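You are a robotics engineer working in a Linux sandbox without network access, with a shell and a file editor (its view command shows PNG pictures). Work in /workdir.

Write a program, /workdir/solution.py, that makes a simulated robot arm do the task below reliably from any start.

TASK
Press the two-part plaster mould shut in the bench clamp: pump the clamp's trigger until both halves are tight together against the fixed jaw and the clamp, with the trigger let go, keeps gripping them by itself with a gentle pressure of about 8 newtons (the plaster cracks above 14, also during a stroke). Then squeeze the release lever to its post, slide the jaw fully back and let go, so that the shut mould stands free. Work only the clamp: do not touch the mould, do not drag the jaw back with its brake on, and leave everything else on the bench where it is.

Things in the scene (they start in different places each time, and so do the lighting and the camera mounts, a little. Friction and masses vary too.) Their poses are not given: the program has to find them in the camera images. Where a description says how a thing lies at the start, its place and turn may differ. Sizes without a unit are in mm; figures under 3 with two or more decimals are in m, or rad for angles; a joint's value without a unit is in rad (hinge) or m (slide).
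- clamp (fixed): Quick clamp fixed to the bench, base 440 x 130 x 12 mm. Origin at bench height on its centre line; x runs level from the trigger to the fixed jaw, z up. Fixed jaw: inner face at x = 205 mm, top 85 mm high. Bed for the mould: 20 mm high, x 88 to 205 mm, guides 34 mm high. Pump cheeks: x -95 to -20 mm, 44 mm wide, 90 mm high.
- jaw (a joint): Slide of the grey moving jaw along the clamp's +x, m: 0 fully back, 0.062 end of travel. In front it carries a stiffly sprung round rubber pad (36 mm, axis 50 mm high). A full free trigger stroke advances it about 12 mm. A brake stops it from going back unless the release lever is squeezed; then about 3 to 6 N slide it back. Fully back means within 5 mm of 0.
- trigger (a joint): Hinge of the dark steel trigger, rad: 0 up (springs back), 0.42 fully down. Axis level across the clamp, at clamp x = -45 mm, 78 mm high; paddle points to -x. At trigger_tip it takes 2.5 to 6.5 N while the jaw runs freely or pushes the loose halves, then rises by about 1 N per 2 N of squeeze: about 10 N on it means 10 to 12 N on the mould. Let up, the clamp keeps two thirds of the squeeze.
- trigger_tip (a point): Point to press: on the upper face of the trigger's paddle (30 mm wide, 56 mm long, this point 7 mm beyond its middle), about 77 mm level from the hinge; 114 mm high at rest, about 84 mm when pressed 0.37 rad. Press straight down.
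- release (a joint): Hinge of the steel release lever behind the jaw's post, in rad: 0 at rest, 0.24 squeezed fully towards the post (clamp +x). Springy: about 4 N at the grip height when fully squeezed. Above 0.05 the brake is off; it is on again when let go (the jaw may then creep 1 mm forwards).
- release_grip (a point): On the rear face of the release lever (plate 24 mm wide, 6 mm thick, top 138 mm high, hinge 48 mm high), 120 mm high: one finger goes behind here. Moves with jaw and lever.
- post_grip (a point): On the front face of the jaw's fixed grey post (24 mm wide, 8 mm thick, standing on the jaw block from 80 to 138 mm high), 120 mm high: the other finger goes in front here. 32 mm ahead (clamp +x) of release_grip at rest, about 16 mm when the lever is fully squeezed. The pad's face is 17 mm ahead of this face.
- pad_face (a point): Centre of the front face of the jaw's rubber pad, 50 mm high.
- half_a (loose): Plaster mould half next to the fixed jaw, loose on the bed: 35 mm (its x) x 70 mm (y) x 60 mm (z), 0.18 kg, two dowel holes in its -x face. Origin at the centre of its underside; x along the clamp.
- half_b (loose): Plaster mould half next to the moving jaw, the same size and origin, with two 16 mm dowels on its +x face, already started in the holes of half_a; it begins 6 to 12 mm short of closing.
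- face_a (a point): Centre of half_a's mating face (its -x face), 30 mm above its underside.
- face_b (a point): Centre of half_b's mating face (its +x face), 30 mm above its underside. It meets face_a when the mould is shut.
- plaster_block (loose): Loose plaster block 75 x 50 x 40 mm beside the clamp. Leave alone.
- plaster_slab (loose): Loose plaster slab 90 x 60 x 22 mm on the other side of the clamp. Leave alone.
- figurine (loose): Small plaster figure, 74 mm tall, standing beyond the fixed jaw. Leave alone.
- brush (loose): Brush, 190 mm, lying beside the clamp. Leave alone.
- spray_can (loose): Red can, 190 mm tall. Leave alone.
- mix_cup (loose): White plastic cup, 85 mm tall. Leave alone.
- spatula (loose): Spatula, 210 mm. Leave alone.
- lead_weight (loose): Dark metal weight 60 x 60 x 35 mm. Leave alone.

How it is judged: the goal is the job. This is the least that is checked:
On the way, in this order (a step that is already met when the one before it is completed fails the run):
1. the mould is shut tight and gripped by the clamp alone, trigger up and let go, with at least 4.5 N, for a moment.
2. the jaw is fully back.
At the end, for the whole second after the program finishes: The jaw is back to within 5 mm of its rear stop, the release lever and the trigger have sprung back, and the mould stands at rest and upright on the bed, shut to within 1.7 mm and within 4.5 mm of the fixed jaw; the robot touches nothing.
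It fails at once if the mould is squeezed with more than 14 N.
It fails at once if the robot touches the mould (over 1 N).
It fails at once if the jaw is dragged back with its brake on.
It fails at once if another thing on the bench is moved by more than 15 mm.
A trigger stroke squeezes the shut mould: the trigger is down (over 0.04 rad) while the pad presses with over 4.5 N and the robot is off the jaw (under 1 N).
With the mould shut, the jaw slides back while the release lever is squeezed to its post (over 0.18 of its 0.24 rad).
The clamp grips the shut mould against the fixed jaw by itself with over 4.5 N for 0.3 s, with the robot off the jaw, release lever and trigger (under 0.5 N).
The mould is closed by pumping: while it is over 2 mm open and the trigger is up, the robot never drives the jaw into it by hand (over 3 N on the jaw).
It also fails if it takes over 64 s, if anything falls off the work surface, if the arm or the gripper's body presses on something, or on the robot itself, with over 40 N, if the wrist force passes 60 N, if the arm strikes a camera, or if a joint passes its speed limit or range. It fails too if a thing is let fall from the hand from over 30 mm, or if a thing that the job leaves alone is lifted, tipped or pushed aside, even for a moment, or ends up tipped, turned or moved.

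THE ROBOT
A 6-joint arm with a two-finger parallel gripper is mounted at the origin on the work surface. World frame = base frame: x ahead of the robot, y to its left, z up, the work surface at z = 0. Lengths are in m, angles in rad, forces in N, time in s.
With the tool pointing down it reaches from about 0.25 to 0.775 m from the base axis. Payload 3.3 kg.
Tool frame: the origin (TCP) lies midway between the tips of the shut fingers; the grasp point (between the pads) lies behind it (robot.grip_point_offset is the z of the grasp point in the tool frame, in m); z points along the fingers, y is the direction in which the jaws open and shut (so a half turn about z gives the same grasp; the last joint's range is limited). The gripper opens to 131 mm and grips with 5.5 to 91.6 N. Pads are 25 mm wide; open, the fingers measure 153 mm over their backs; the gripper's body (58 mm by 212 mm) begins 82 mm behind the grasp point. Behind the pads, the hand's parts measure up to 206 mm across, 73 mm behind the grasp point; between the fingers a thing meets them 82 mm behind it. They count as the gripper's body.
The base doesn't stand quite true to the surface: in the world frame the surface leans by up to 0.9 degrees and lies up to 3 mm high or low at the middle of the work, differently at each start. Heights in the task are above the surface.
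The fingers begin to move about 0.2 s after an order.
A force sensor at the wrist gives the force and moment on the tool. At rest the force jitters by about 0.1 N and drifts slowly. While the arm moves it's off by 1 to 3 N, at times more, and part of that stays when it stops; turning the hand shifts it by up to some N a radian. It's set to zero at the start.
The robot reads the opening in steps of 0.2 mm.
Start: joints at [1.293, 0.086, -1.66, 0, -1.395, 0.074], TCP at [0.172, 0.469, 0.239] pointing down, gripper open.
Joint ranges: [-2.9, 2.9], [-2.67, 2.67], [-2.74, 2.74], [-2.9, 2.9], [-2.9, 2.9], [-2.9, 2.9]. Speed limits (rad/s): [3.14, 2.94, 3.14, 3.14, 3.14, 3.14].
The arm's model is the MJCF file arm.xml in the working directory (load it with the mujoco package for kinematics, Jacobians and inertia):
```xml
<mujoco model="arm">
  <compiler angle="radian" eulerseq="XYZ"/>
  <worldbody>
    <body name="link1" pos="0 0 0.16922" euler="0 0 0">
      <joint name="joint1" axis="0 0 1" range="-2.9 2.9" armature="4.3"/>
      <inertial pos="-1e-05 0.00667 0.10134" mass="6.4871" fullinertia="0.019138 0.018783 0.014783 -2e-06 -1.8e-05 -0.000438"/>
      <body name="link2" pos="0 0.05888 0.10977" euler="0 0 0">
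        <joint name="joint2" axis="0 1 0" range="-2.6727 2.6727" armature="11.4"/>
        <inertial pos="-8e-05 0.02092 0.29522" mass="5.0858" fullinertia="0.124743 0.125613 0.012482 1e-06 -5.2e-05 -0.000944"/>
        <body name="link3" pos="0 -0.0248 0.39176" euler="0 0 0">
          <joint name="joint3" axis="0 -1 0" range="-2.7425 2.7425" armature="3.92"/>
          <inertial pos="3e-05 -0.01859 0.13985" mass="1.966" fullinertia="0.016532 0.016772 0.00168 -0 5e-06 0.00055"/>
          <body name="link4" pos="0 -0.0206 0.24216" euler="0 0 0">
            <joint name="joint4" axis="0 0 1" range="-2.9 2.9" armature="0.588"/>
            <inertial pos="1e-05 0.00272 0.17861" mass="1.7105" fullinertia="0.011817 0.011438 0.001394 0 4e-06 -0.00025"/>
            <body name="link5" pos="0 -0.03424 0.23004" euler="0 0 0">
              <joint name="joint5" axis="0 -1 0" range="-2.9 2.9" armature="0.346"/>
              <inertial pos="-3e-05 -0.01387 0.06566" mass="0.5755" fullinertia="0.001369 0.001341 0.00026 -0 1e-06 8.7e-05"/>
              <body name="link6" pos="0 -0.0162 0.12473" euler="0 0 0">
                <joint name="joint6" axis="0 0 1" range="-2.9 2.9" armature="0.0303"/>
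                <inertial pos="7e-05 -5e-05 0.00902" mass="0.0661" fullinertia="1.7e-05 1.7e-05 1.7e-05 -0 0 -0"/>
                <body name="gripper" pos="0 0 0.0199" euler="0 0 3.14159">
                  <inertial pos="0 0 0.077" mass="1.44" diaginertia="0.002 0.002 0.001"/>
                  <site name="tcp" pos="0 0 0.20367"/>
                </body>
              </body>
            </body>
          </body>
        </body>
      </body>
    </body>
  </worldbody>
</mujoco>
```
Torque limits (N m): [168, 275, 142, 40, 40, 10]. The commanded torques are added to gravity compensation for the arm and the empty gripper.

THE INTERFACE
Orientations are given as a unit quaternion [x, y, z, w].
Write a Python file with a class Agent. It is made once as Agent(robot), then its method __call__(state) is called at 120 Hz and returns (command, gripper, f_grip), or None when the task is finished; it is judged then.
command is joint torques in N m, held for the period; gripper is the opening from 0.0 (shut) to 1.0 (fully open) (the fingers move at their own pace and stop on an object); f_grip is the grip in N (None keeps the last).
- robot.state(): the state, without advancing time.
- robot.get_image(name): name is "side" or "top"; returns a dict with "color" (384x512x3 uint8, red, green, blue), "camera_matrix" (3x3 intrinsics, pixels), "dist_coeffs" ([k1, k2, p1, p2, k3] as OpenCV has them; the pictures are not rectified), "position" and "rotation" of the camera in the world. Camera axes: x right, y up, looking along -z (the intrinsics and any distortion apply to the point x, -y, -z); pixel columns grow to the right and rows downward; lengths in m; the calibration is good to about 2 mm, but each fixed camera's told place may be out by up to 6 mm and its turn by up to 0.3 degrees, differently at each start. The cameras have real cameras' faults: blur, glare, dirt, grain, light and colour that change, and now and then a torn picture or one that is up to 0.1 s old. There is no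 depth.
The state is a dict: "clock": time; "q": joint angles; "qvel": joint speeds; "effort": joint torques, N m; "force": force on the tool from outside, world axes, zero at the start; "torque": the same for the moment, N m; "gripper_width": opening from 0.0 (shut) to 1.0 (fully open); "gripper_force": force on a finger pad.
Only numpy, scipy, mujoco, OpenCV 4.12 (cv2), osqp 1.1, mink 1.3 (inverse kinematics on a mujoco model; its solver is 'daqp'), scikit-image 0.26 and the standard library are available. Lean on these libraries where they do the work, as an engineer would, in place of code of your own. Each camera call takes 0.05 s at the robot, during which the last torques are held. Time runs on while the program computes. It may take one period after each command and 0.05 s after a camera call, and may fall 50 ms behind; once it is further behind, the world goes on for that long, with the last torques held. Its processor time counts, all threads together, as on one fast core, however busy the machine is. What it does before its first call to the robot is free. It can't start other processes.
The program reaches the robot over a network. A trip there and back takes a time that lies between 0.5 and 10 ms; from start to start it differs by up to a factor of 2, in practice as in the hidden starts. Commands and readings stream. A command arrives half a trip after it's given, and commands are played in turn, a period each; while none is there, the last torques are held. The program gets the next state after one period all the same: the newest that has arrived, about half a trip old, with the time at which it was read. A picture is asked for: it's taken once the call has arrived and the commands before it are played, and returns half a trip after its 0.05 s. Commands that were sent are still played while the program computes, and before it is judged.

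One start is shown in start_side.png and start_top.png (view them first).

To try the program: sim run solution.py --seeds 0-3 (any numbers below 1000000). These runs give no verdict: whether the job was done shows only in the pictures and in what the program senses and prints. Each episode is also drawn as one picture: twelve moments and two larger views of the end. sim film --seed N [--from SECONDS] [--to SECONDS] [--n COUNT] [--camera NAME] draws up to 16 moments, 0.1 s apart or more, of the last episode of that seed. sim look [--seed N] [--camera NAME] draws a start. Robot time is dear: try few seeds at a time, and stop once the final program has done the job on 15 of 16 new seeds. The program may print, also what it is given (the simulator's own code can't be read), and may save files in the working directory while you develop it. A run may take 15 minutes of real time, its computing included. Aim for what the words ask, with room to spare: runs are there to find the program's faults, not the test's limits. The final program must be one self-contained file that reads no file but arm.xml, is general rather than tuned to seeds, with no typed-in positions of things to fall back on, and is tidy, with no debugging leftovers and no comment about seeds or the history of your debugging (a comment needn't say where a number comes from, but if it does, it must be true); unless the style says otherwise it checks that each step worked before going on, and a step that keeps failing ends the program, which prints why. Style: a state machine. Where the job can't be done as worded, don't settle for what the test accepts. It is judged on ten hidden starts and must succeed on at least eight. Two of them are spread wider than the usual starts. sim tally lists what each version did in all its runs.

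```bash
cd /workdir; ls -la; cat arm.xml | head -5; sim --help; nproc
```

View /workdir/start_side.png

View /workdir/start_top.png

```text
total 480
drwxr-xr-x  3 agent agent   4096 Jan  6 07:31 .
drwxr-xr-x 23 root  root    4096 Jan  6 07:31 ..
-rw-r--r--  1 agent agent   2087 Jan  1  1970 arm.xml
drwxr-xr-x  2 agent agent   4096 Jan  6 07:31 pics
-rw-r--r--  1 agent agent 212680 Jan  1  1970 start_side.png
-rw-r--r--  1 agent agent 261489 Jan  1  1970 start_top.png
<mujoco model="arm">
  <compiler angle="radian" eulerseq="XYZ"/>
  <worldbody>
    <body name="link1" pos="0 0 0.16922" euler="0 0 0">
      <joint name="joint1" axis="0 0 1" range="-2.9 2.9" armature="4.3"/>
usage: sim [-h] {run,look,film,tally} ...

positional arguments:
  {run,look,film,tally}

options:
  -h, --help            show this help message and exit
4
```

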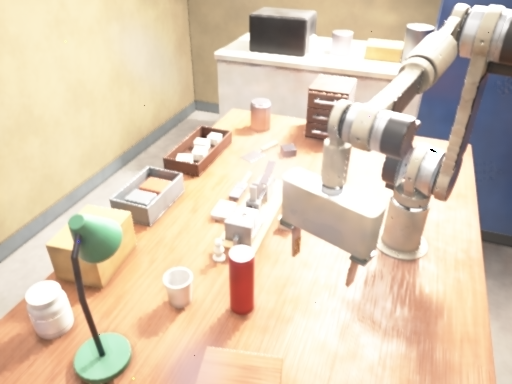

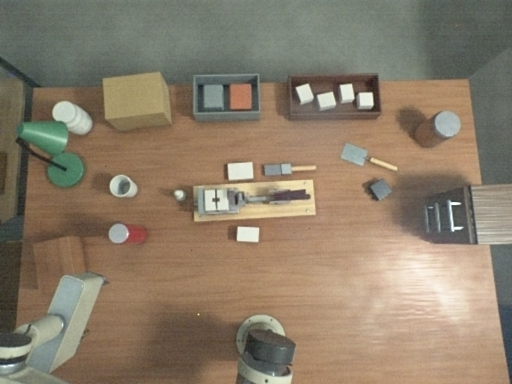

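```bash
cd /workdir; for c in run look film tally; do sim $c --help; done; ls pics; for s in 0 1 2 3 4 5; do sim look --seed $s; done; ls pics; python -c "import matplotlib"
```

```text
usage: sim run [-h] [--seeds SEEDS] [--film] program

positional arguments:
  program

options:
  -h, --help     show this help message and exit
  --seeds SEEDS
  --film
usage: sim look [-h] [--seed SEED] [--camera CAMERA]

options:
  -h, --help       show this help message and exit
  --seed SEED
  --camera CAMERA
usage: sim film [-h] [--seed SEED] [--from START] [--to STOP] [--n N]
                [--camera CAMERA]

options:
  -h, --help       show this help message and exit
  --seed SEED
  --from START
  --to STOP
  --n N
  --camera CAMERA
usage: sim tally [-h] [program]

positional arguments:
  program

options:
  -h, --help  show this help message and exit
picture: /workdir/pics/look_1.png
picture: /workdir/pics/look_2.png
picture: /workdir/pics/look_3.png
picture: /workdir/pics/look_4.png
picture: /workdir/pics/look_5.png
picture: /workdir/pics/look_6.png
look_1.png
look_2.png
look_3.png
look_4.png
look_5.png
look_6.png
Traceback (most recent call last):
  File "<string>", line 1, in <module>
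    import matplotlib
ModuleNotFoundError: No module named 'matplotlib'
```

View /workdir/pics/look_1.png

View /workdir/pics/look_2.png

View /workdir/pics/look_3.png

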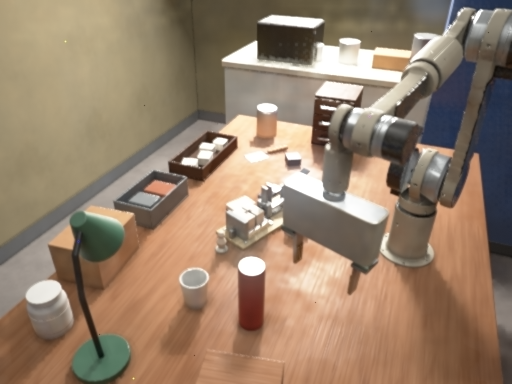

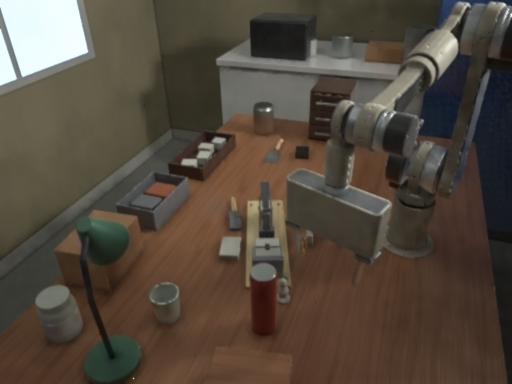

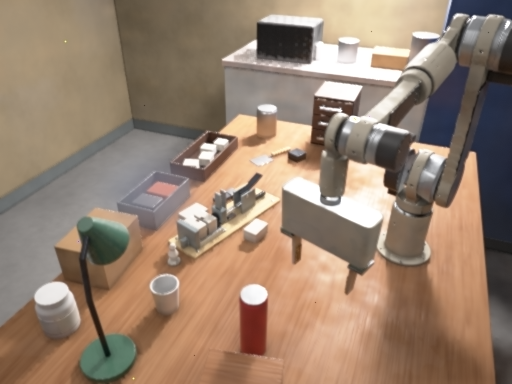

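```bash
cd /workdir; mkdir -p data; cat > grab.py <<'E'
import numpy as np, pickle, glob, time
class Agent:
    def __init__(s, robot):
        s.r=robot; s.d={'top':[],'side':[]}; s.n=0
        print([a for a in dir(robot) if not a.startswith('_')], robot.grip_point_offset)
    def __call__(s, st):
        s.n+=1
        if s.n==1: print(st)
        if s.n<=8:
            c='top' if s.n%2 else 'side'
            s.d[c].append(s.r.get_image(c))
            return np.zeros(6),1.0,None
        for c in s.d: print({k:np.round(v,4).tolist() for k,v in s.d[c][0].items() if k!='color'})
        print(st)
        pickle.dump(s.d,open('data/g_%d.pkl'%time.time_ns(),'wb'))
        return None
E
sim run grab.py --seeds 0-7; ls data pics
```

```text
seed 0: ran (1.78 s)
  peaks (forces smoothed over 0.04 s; joint_speed as a share of its limit): {'wrist_N': 0.02, 'joint_speed': 0.0}
  printed:
    ['MotionError', 'get_image', 'grip_point_offset', 'state'] -0.0115
    {'clock': 0.0, 'q': array([ 1.29299832e+00,  8.64941146e-02, -1.66077997e+00,  1.13591260e-04,
           -1.39519629e+00,  7.39936441e-02]), 'qvel': array([ 9.12645021e-04, -5.27529893e-04, -1.84242128e-03, -7.63828752e-04,
           -1.51827549e-03, -5.98044227e-05]), 'effort': array([-2.65095541e-02, -2.24814654e+01,  1.90306879e+01, -9.72545199e-01,
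           -2.93024742e-02,  1.92337531e-03]), 'force': array([0., 0., 0.]), 'torque': array([-8.98728040e-05, -1.26453906e-03,  7.64932831e-04]), 'gripper_force': 0.0, 'gripper_width': 1.0007165726482696}
    {'camera_matrix': [[338.624, 0.0, 255.5], [0.0, 338.624, 191.5], [0.0, 0.0, 1.0]], 'dist_coeffs': [-0.05, 0.06, 0.0, 0.0, 0.0], 'position': [0.349, -0.0006, 1.2284], 'rotation': [-0.0519, 0.0477, 0.7081, -0.7026]}
    {'camera_matrix': [[427.704, 0.0, 255.5], [0.0, 427.704, 191.5], [0.0, 0.0, 1.0]], 'dist_coeffs': [0.0, 0.0, 0.0, 0.0, 0.0], 'position': [0.0625, 1.1599, 0.8774], 'rotation': [-0.0848, 0.4743, 0.86, -0.1682]}
    {'clock': 0.4833, 'q': array([ 1.29299776e+00,  8.64945107e-02, -1.66078497e+00,  1.12277990e-04,
           -1.39519762e+00,  7.40014890e-02]), 'qvel': array([ 0.00215813,  0.00077833, -0.00065443,  0.00076463,  0.00028541,
            0.00094921]), 'effort': array([-2.86371008e-02, -2.25452709e+01,  1.90762995e+01, -9.70620505e-01,
           -2.60183570e-02, -2.19349297e-05]), 'force': array([ 0.06629213, -0.24256606, -0.28009437]), 'torque': array([0.00958796, 0.01176861, 0.0078649 ]), 'gripper_force': 0.0, 'gripper_width': 1.0007165726482696}
seed 1: ran (1.78 s)
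  peaks (forces smoothed over 0.04 s; joint_speed as a share of its limit): {'wrist_N': 0.05, 'joint_speed': 0.0}
  printed:
    ['MotionError', 'get_image', 'grip_point_offset', 'state'] -0.0115
    {'clock': 0.0, 'q': array([ 1.29300722e+00,  8.64904170e-02, -1.66078506e+00,  1.14679808e-04,
           -1.39520118e+00,  7.40013617e-02]), 'qvel': array([-3.42578279e-04,  3.57095311e-04, -1.57547644e-03, -8.31973767e-05,
            1.97546330e-03,  1.52347169e-03]), 'effort': array([-2.81909182e-01, -2.21247811e+01,  1.91143344e+01, -1.00568270e+00,
            1.86156446e-02,  4.41852226e-03]), 'force': array([0., 0., 0.]), 'torque': array([0.01465673, 0.00977059, 0.00552282]), 'gripper_force': 0.0, 'gripper_width': 1.0007165726482696}
    {'camera_matrix': [[338.624, 0.0, 255.5], [0.0, 338.624, 191.5], [0.0, 0.0, 1.0]], 'dist_coeffs': [-0.05, 0.06, 0.0, 0.0, 0.0], 'position': [0.3467, 0.0212, 1.2487], 'rotation': [-0.0491, 0.0482, 0.7125, -0.6983]}
    {'camera_matrix': [[427.704, 0.0, 255.5], [0.0, 427.704, 191.5], [0.0, 0.0, 1.0]], 'dist_coeffs': [0.0, 0.0, 0.0, 0.0, 0.0], 'position': [0.0728, 1.1822, 0.8838], 'rotation': [-0.0874, 0.4732, 0.8633, -0.1525]}
    {'clock': 0.4833, 'q': array([ 1.29300435e+00,  8.64909299e-02, -1.66078724e+00,  1.16408376e-04,
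           -1.39520172e+00,  7.39998760e-02]), 'qvel': array([ 0.0007279 ,  0.00044355,  0.00080348,  0.00121232,  0.001421  ,
           -0.00065134]), 'effort': array([-2.88554226e-01, -2.21752698e+01,  1.91577068e+01, -1.00464321e+00,
            1.87961734e-02,  2.29855742e-03]), 'force': array([ 0.04546837, -0.15474848, -0.08697464]), 'torque': array([0.00695292, 0.01723152, 0.00599218]), 'gripper_force': 0.0, 'gripper_width': 1.0007165726482696}
seed 2: ran (1.79 s)
  peaks (forces smoothed over 0.04 s; joint_speed as a share of its limit): {'wrist_N': 0.02, 'joint_speed': 0.0}
  printed:
    ['MotionError', 'get_image', 'grip_point_offset', 'state'] -0.0115
    {'clock': 0.0, 'q': array([ 1.29300349e+00,  8.64983568e-02, -1.66078188e+00,  1.12352953e-04,
           -1.39519714e+00,  7.40037735e-02]), 'qvel': array([-0.00056887, -0.00077587,  0.00112886,  0.00064483,  0.00109454,
           -0.00139513]), 'effort': array([ 3.57709205e-02, -2.25740784e+01,  1.90115357e+01, -9.64413762e-01,
           -3.86973607e-02, -3.36003545e-03]), 'force': array([0., 0., 0.]), 'torque': array([-0.000225  ,  0.0021293 ,  0.00160569]), 'gripper_force': 0.0, 'gripper_width': 1.0007165726482696}
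    {'camera_matrix': [[338.624, 0.0, 255.5], [0.0, 338.624, 191.5], [0.0, 0.0, 1.0]], 'dist_coeffs': [-0.05, 0.06, 0.0, 0.0, 0.0], 'position': [0.3393, 0.0241, 1.2512], 'rotation': [0.0468, -0.0578, -0.6996, 0.7106]}
    {'camera_matrix': [[427.704, 0.0, 255.5], [0.0, 427.704, 191.5], [0.0, 0.0, 1.0]], 'dist_coeffs': [0.0, 0.0, 0.0, 0.0, 0.0], 'position': [0.0557, 1.176, 0.9116], 'rotation': [-0.0914, 0.4687, 0.863, -0.1648]}
    {'clock': 0.4917, 'q': array([ 1.29299829e+00,  8.64898131e-02, -1.66078184e+00,  1.10359432e-04,
           -1.39519681e+00,  7.39978628e-02]), 'qvel': array([ 0.00021861, -0.00015851, -0.00047268, -0.00079278, -0.00075609,
           -0.00074893]), 'effort': array([ 3.08716889e-02, -2.26212069e+01,  1.90596236e+01, -9.62743581e-01,
           -4.61196075e-02, -4.55680510e-03]), 'force': array([ 0.011749  , -0.13810899,  0.10957333]), 'torque': array([0.01103828, 0.00744449, 0.00103788]), 'gripper_force': 0.0, 'gripper_width': 1.0007165726482696}
seed 3: ran (1.78 s)
  peaks (forces smoothed over 0.04 s; joint_speed as a share of its limit): {'wrist_N': 0.02, 'joint_speed': 0.0}
  printed:
    ['MotionError', 'get_image', 'grip_point_offset', 'state'] -0.0115
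    {'clock': 0.0, 'q': array([ 1.29299452e+00,  8.64966482e-02, -1.66078466e+00,  1.06858455e-04,
           -1.39519156e+00,  7.39999133e-02]), 'qvel': array([-0.00086749,  0.00094403,  0.00017333,  0.00100765, -0.0003624 ,
           -0.00096848]), 'effort': array([ 3.20882013e-01, -2.25062533e+01,  1.90258712e+01, -9.13002908e-01,
           -2.76680866e-02, -7.18043267e-04]), 'force': array([0., 0., 0.]), 'torque': array([-0.01153843,  0.00180724,  0.00879603]), 'gripper_force': 0.0, 'gripper_width': 1.0007165726482696}
    {'camera_matrix': [[338.624, 0.0, 255.5], [0.0, 338.624, 191.5], [0.0, 0.0, 1.0]], 'dist_coeffs': [-0.05, 0.06, 0.0, 0.0, 0.0], 'position': [0.337, 0.015, 1.2484], 'rotation': [0.0506, -0.0414, -0.6975, 0.7135]}
    {'camera_matrix': [[427.704, 0.0, 255.5], [0.0, 427.704, 191.5], [0.0, 0.0, 1.0]], 'dist_coeffs': [0.0, 0.0, 0.0, 0.0, 0.0], 'position': [0.029, 1.1873, 0.8615], 'rotation': [-0.0937, 0.4875, 0.8535, -0.1582]}
    {'clock': 0.4833, 'q': array([ 1.29299289e+00,  8.64919725e-02, -1.66077945e+00,  1.06651934e-04,
           -1.39519416e+00,  7.39962658e-02]), 'qvel': array([-0.00021522, -0.00058613, -0.00024502,  0.00140067, -0.00142154,
           -0.00023757]), 'effort': array([ 3.17363482e-01, -2.25537646e+01,  1.90757634e+01, -9.09800055e-01,
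           -3.21802579e-02, -2.14661350e-03]), 'force': array([ 0.0652909 , -0.03725254,  0.10842504]), 'torque': array([ 0.00236477, -0.00278094, -0.00065689]), 'gripper_force': 0.0, 'gripper_width': 1.0007165726482696}
seed 4: ran (1.78 s)
  peaks (forces smoothed over 0.04 s; joint_speed as a share of its limit): {'wrist_N': 0.02, 'joint_speed': 0.0}
  printed:
    ['MotionError', 'get_image', 'grip_point_offset', 'state'] -0.0115
    {'clock': 0.0, 'q': array([ 1.29300588e+00,  8.64902310e-02, -1.66078402e+00,  1.17720118e-04,
           -1.39520100e+00,  7.39996804e-02]), 'qvel': array([-0.00019327,  0.00046691, -0.0005411 , -0.00081864, -0.00084339,
            0.0003732 ]), 'effort': array([-1.97980636e-01, -2.21108837e+01,  1.91163157e+01, -9.90988591e-01,
            1.23291669e-02, -2.52963584e-03]), 'force': array([0., 0., 0.]), 'torque': array([ 0.00204683, -0.00382825,  0.01791432]), 'gripper_force': 0.0, 'gripper_width': 1.0007165726482696}
    {'camera_matrix': [[338.624, 0.0, 255.5], [0.0, 338.624, 191.5], [0.0, 0.0, 1.0]], 'dist_coeffs': [-0.05, 0.06, 0.0, 0.0, 0.0], 'position': [0.3433, 0.0104, 1.2547], 'rotation': [0.055, -0.0464, -0.7014, 0.7091]}
    {'camera_matrix': [[427.704, 0.0, 255.5], [0.0, 427.704, 191.5], [0.0, 0.0, 1.0]], 'dist_coeffs': [0.0, 0.0, 0.0, 0.0, 0.0], 'position': [0.0854, 1.1568, 0.8977], 'rotation': [-0.0757, 0.4711, 0.8652, -0.1542]}
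    {'clock': 0.4833, 'q': array([ 1.29300238e+00,  8.64902403e-02, -1.66078723e+00,  1.17813558e-04,
           -1.39520578e+00,  7.39988820e-02]), 'qvel': array([-2.90989425e-04,  2.95662236e-04,  3.15848977e-04,  2.55008788e-04,
           -9.09368527e-04, -2.92028383e-05]), 'effort': array([-2.05826705e-01, -2.21520670e+01,  1.91672738e+01, -9.92968852e-01,
            1.48317294e-02,  4.93554800e-03]), 'force': array([ 0.10525016, -0.003534  , -0.02418586]), 'torque': array([-0.00353376,  0.008469  ,  0.00391739]), 'gripper_force': 0.0, 'gripper_width': 1.0007165726482696}
seed 5: ran (1.77 s)
  peaks (forces smoothed over 0.04 s; joint_speed as a share of its limit): {'wrist_N': 0.03, 'joint_speed': 0.0}
  printed:
    ['MotionError', 'get_image', 'grip_point_offset', 'state'] -0.0115
    {'clock': 0.0, 'q': array([ 1.29300275e+00,  8.64961497e-02, -1.66078326e+00,  1.08983111e-04,
           -1.39519225e+00,  7.39961855e-02]), 'qvel': array([ 4.98149173e-04,  1.95230976e-03, -9.10481411e-04, -1.62833183e-03,
            5.54272897e-04, -8.84790831e-05]), 'effort': array([-3.61537903e-02, -2.26330453e+01,  1.89946098e+01, -9.72227573e-01,
           -4.97328195e-02,  2.18368417e-03]), 'force': array([0., 0., 0.]), 'torque': array([-0.01724058, -0.0060637 , -0.00147086]), 'gripper_force': 0.0, 'gripper_width': 1.0007165726482696}
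    {'camera_matrix': [[338.624, 0.0, 255.5], [0.0, 338.624, 191.5], [0.0, 0.0, 1.0]], 'dist_coeffs': [-0.05, 0.06, 0.0, 0.0, 0.0], 'position': [0.3415, 0.0161, 1.2371], 'rotation': [-0.0464, 0.05, 0.711, -0.6999]}
    {'camera_matrix': [[427.704, 0.0, 255.5], [0.0, 427.704, 191.5], [0.0, 0.0, 1.0]], 'dist_coeffs': [0.0, 0.0, 0.0, 0.0, 0.0], 'position': [0.0451, 1.1667, 0.8991], 'rotation': [-0.0983, 0.4731, 0.8627, -0.1495]}
    {'clock': 0.475, 'q': array([ 1.29300564e+00,  8.65000442e-02, -1.66078589e+00,  1.14902698e-04,
           -1.39519518e+00,  7.39995518e-02]), 'qvel': array([-0.00047467,  0.00020993, -0.00045371, -0.00051352, -0.00118893,
            0.00136922]), 'effort': array([-4.65135467e-02, -2.26703691e+01,  1.90423921e+01, -9.71655675e-01,
           -3.90934503e-02,  4.61310822e-03]), 'force': array([ 0.09398175, -0.08065126,  0.08300077]), 'torque': array([ 0.00280412, -0.00622183,  0.00612031]), 'gripper_force': 0.0, 'gripper_width': 1.0007165726482696}
seed 6: ran (1.78 s)
  peaks (forces smoothed over 0.04 s; joint_speed as a share of its limit): {'wrist_N': 0.05, 'joint_speed': 0.0}
  printed:
    ['MotionError', 'get_image', 'grip_point_offset', 'state'] -0.0115
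    {'clock': 0.0, 'q': array([ 1.29300344e+00,  8.64890311e-02, -1.66078452e+00,  1.15440471e-04,
           -1.39520342e+00,  7.40032257e-02]), 'qvel': array([-0.00097621,  0.00160175,  0.00010779, -0.00096276, -0.00058534,
            0.00050442]), 'effort': array([-2.52890583e-01, -2.22460569e+01,  1.90863016e+01, -9.97034055e-01,
            5.05102095e-03,  2.11991914e-03]), 'force': array([0., 0., 0.]), 'torque': array([ 0.00213243, -0.01153767,  0.00795565]), 'gripper_force': 0.0, 'gripper_width': 1.0007165726482696}
    {'camera_matrix': [[338.624, 0.0, 255.5], [0.0, 338.624, 191.5], [0.0, 0.0, 1.0]], 'dist_coeffs': [-0.05, 0.06, 0.0, 0.0, 0.0], 'position': [0.3816, 0.0028, 1.244], 'rotation': [0.0405, -0.0403, -0.7015, 0.7104]}
    {'camera_matrix': [[427.704, 0.0, 255.5], [0.0, 427.704, 191.5], [0.0, 0.0, 1.0]], 'dist_coeffs': [0.0, 0.0, 0.0, 0.0, 0.0], 'position': [0.0719, 1.1655, 0.8884], 'rotation': [-0.076, 0.4813, 0.8573, -0.1663]}
    {'clock': 0.4833, 'q': array([ 1.29300842e+00,  8.64920007e-02, -1.66078526e+00,  1.17099090e-04,
           -1.39519951e+00,  7.39989966e-02]), 'qvel': array([ 1.17467757e-04,  4.77862860e-04, -5.68552649e-04, -7.85249552e-04,
           -6.19386242e-05, -5.58618880e-04]), 'effort': array([-2.54356999e-01, -2.22919359e+01,  1.91306901e+01, -9.98442074e-01,
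            8.81712714e-03, -3.59950918e-03]), 'force': array([-0.19682221, -0.05863355, -0.03865133]), 'torque': array([ 0.00071976, -0.01349195, -0.00871353]), 'gripper_force': 0.0, 'gripper_width': 1.0007165726482696}
seed 7: ran (1.77 s)
  peaks (forces smoothed over 0.04 s; joint_speed as a share of its limit): {'wrist_N': 0.05, 'joint_speed': 0.0}
  printed:
    ['MotionError', 'get_image', 'grip_point_offset', 'state'] -0.0115
    {'clock': 0.0, 'q': array([ 1.29299579e+00,  8.64998588e-02, -1.66078375e+00,  1.05058387e-04,
           -1.39519209e+00,  7.39971459e-02]), 'qvel': array([-7.18612666e-04,  1.05742809e-04,  6.96913521e-05,  1.54851093e-04,
            1.49958925e-03, -1.11024615e-03]), 'effort': array([ 1.29283782e-01, -2.26580772e+01,  1.89872194e+01, -9.40222756e-01,
           -5.24981265e-02, -6.52855424e-03]), 'force': array([0., 0., 0.]), 'torque': array([ 0.01359627, -0.00473909, -0.01255349]), 'gripper_force': 0.0, 'gripper_width': 1.0007165726482696}
    {'camera_matrix': [[338.624, 0.0, 255.5], [0.0, 338.624, 191.5], [0.0, 0.0, 1.0]], 'dist_coeffs': [-0.05, 0.06, 0.0, 0.0, 0.0], 'position': [0.3193, -0.0042, 1.2308], 'rotation': [0.0664, -0.0475, -0.6949, 0.7145]}
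    {'camera_matrix': [[427.704, 0.0, 255.5], [0.0, 427.704, 191.5], [0.0, 0.0, 1.0]], 'dist_coeffs': [0.0, 0.0, 0.0, 0.0, 0.0], 'position': [0.0376, 1.1521, 0.8975], 'rotation': [-0.1, 0.4611, 0.8688, -0.1504]}
    {'clock': 0.475, 'q': array([ 1.29299806e+00,  8.64975069e-02, -1.66078354e+00,  1.09675350e-04,
           -1.39519099e+00,  7.39984309e-02]), 'qvel': array([-7.38017203e-05, -3.73219956e-04,  8.46122707e-04, -1.02419414e-03,
            5.67081736e-04, -7.86144122e-04]), 'effort': array([ 1.24585799e-01, -2.27087216e+01,  1.90269087e+01, -9.44866395e-01,
           -4.65722329e-02, -7.58872054e-04]), 'force': array([ 0.09171771,  0.18203147, -0.01759335]), 'torque': array([-0.00459735,  0.01502124,  0.0049464 ]), 'gripper_force': 0.0, 'gripper_width': 1.0007165726482696}
seed 0 drawn, picture: /workdir/pics/film_8_0.png
seed 1 drawn, picture: /workdir/pics/film_8_1.png
seed 2 drawn, picture: /workdir/pics/film_8_2.png
seed 3 drawn, picture: /workdir/pics/film_8_3.png
seed 4 drawn, picture: /workdir/pics/film_8_4.png
seed 5 drawn, picture: /workdir/pics/film_8_5.png
seed 6 drawn, picture: /workdir/pics/film_8_6.png
seed 7 drawn, picture: /workdir/pics/film_8_7.png
8 run
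data:
g_1799220729372446612.pkl
g_1799220729496998081.pkl
g_1799220729560543336.pkl
g_1799220729697403524.pkl
g_1799220733515031265.pkl
g_1799220733589723628.pkl
g_1799220734676017655.pkl
g_1799220734888671447.pkl

pics:
film_8_0.png
film_8_1.png
film_8_2.png
film_8_3.png
film_8_4.png
film_8_5.png
film_8_6.png
film_8_7.png
look_1.png
look_2.png
look_3.png
look_4.png
look_5.png
look_6.png
```

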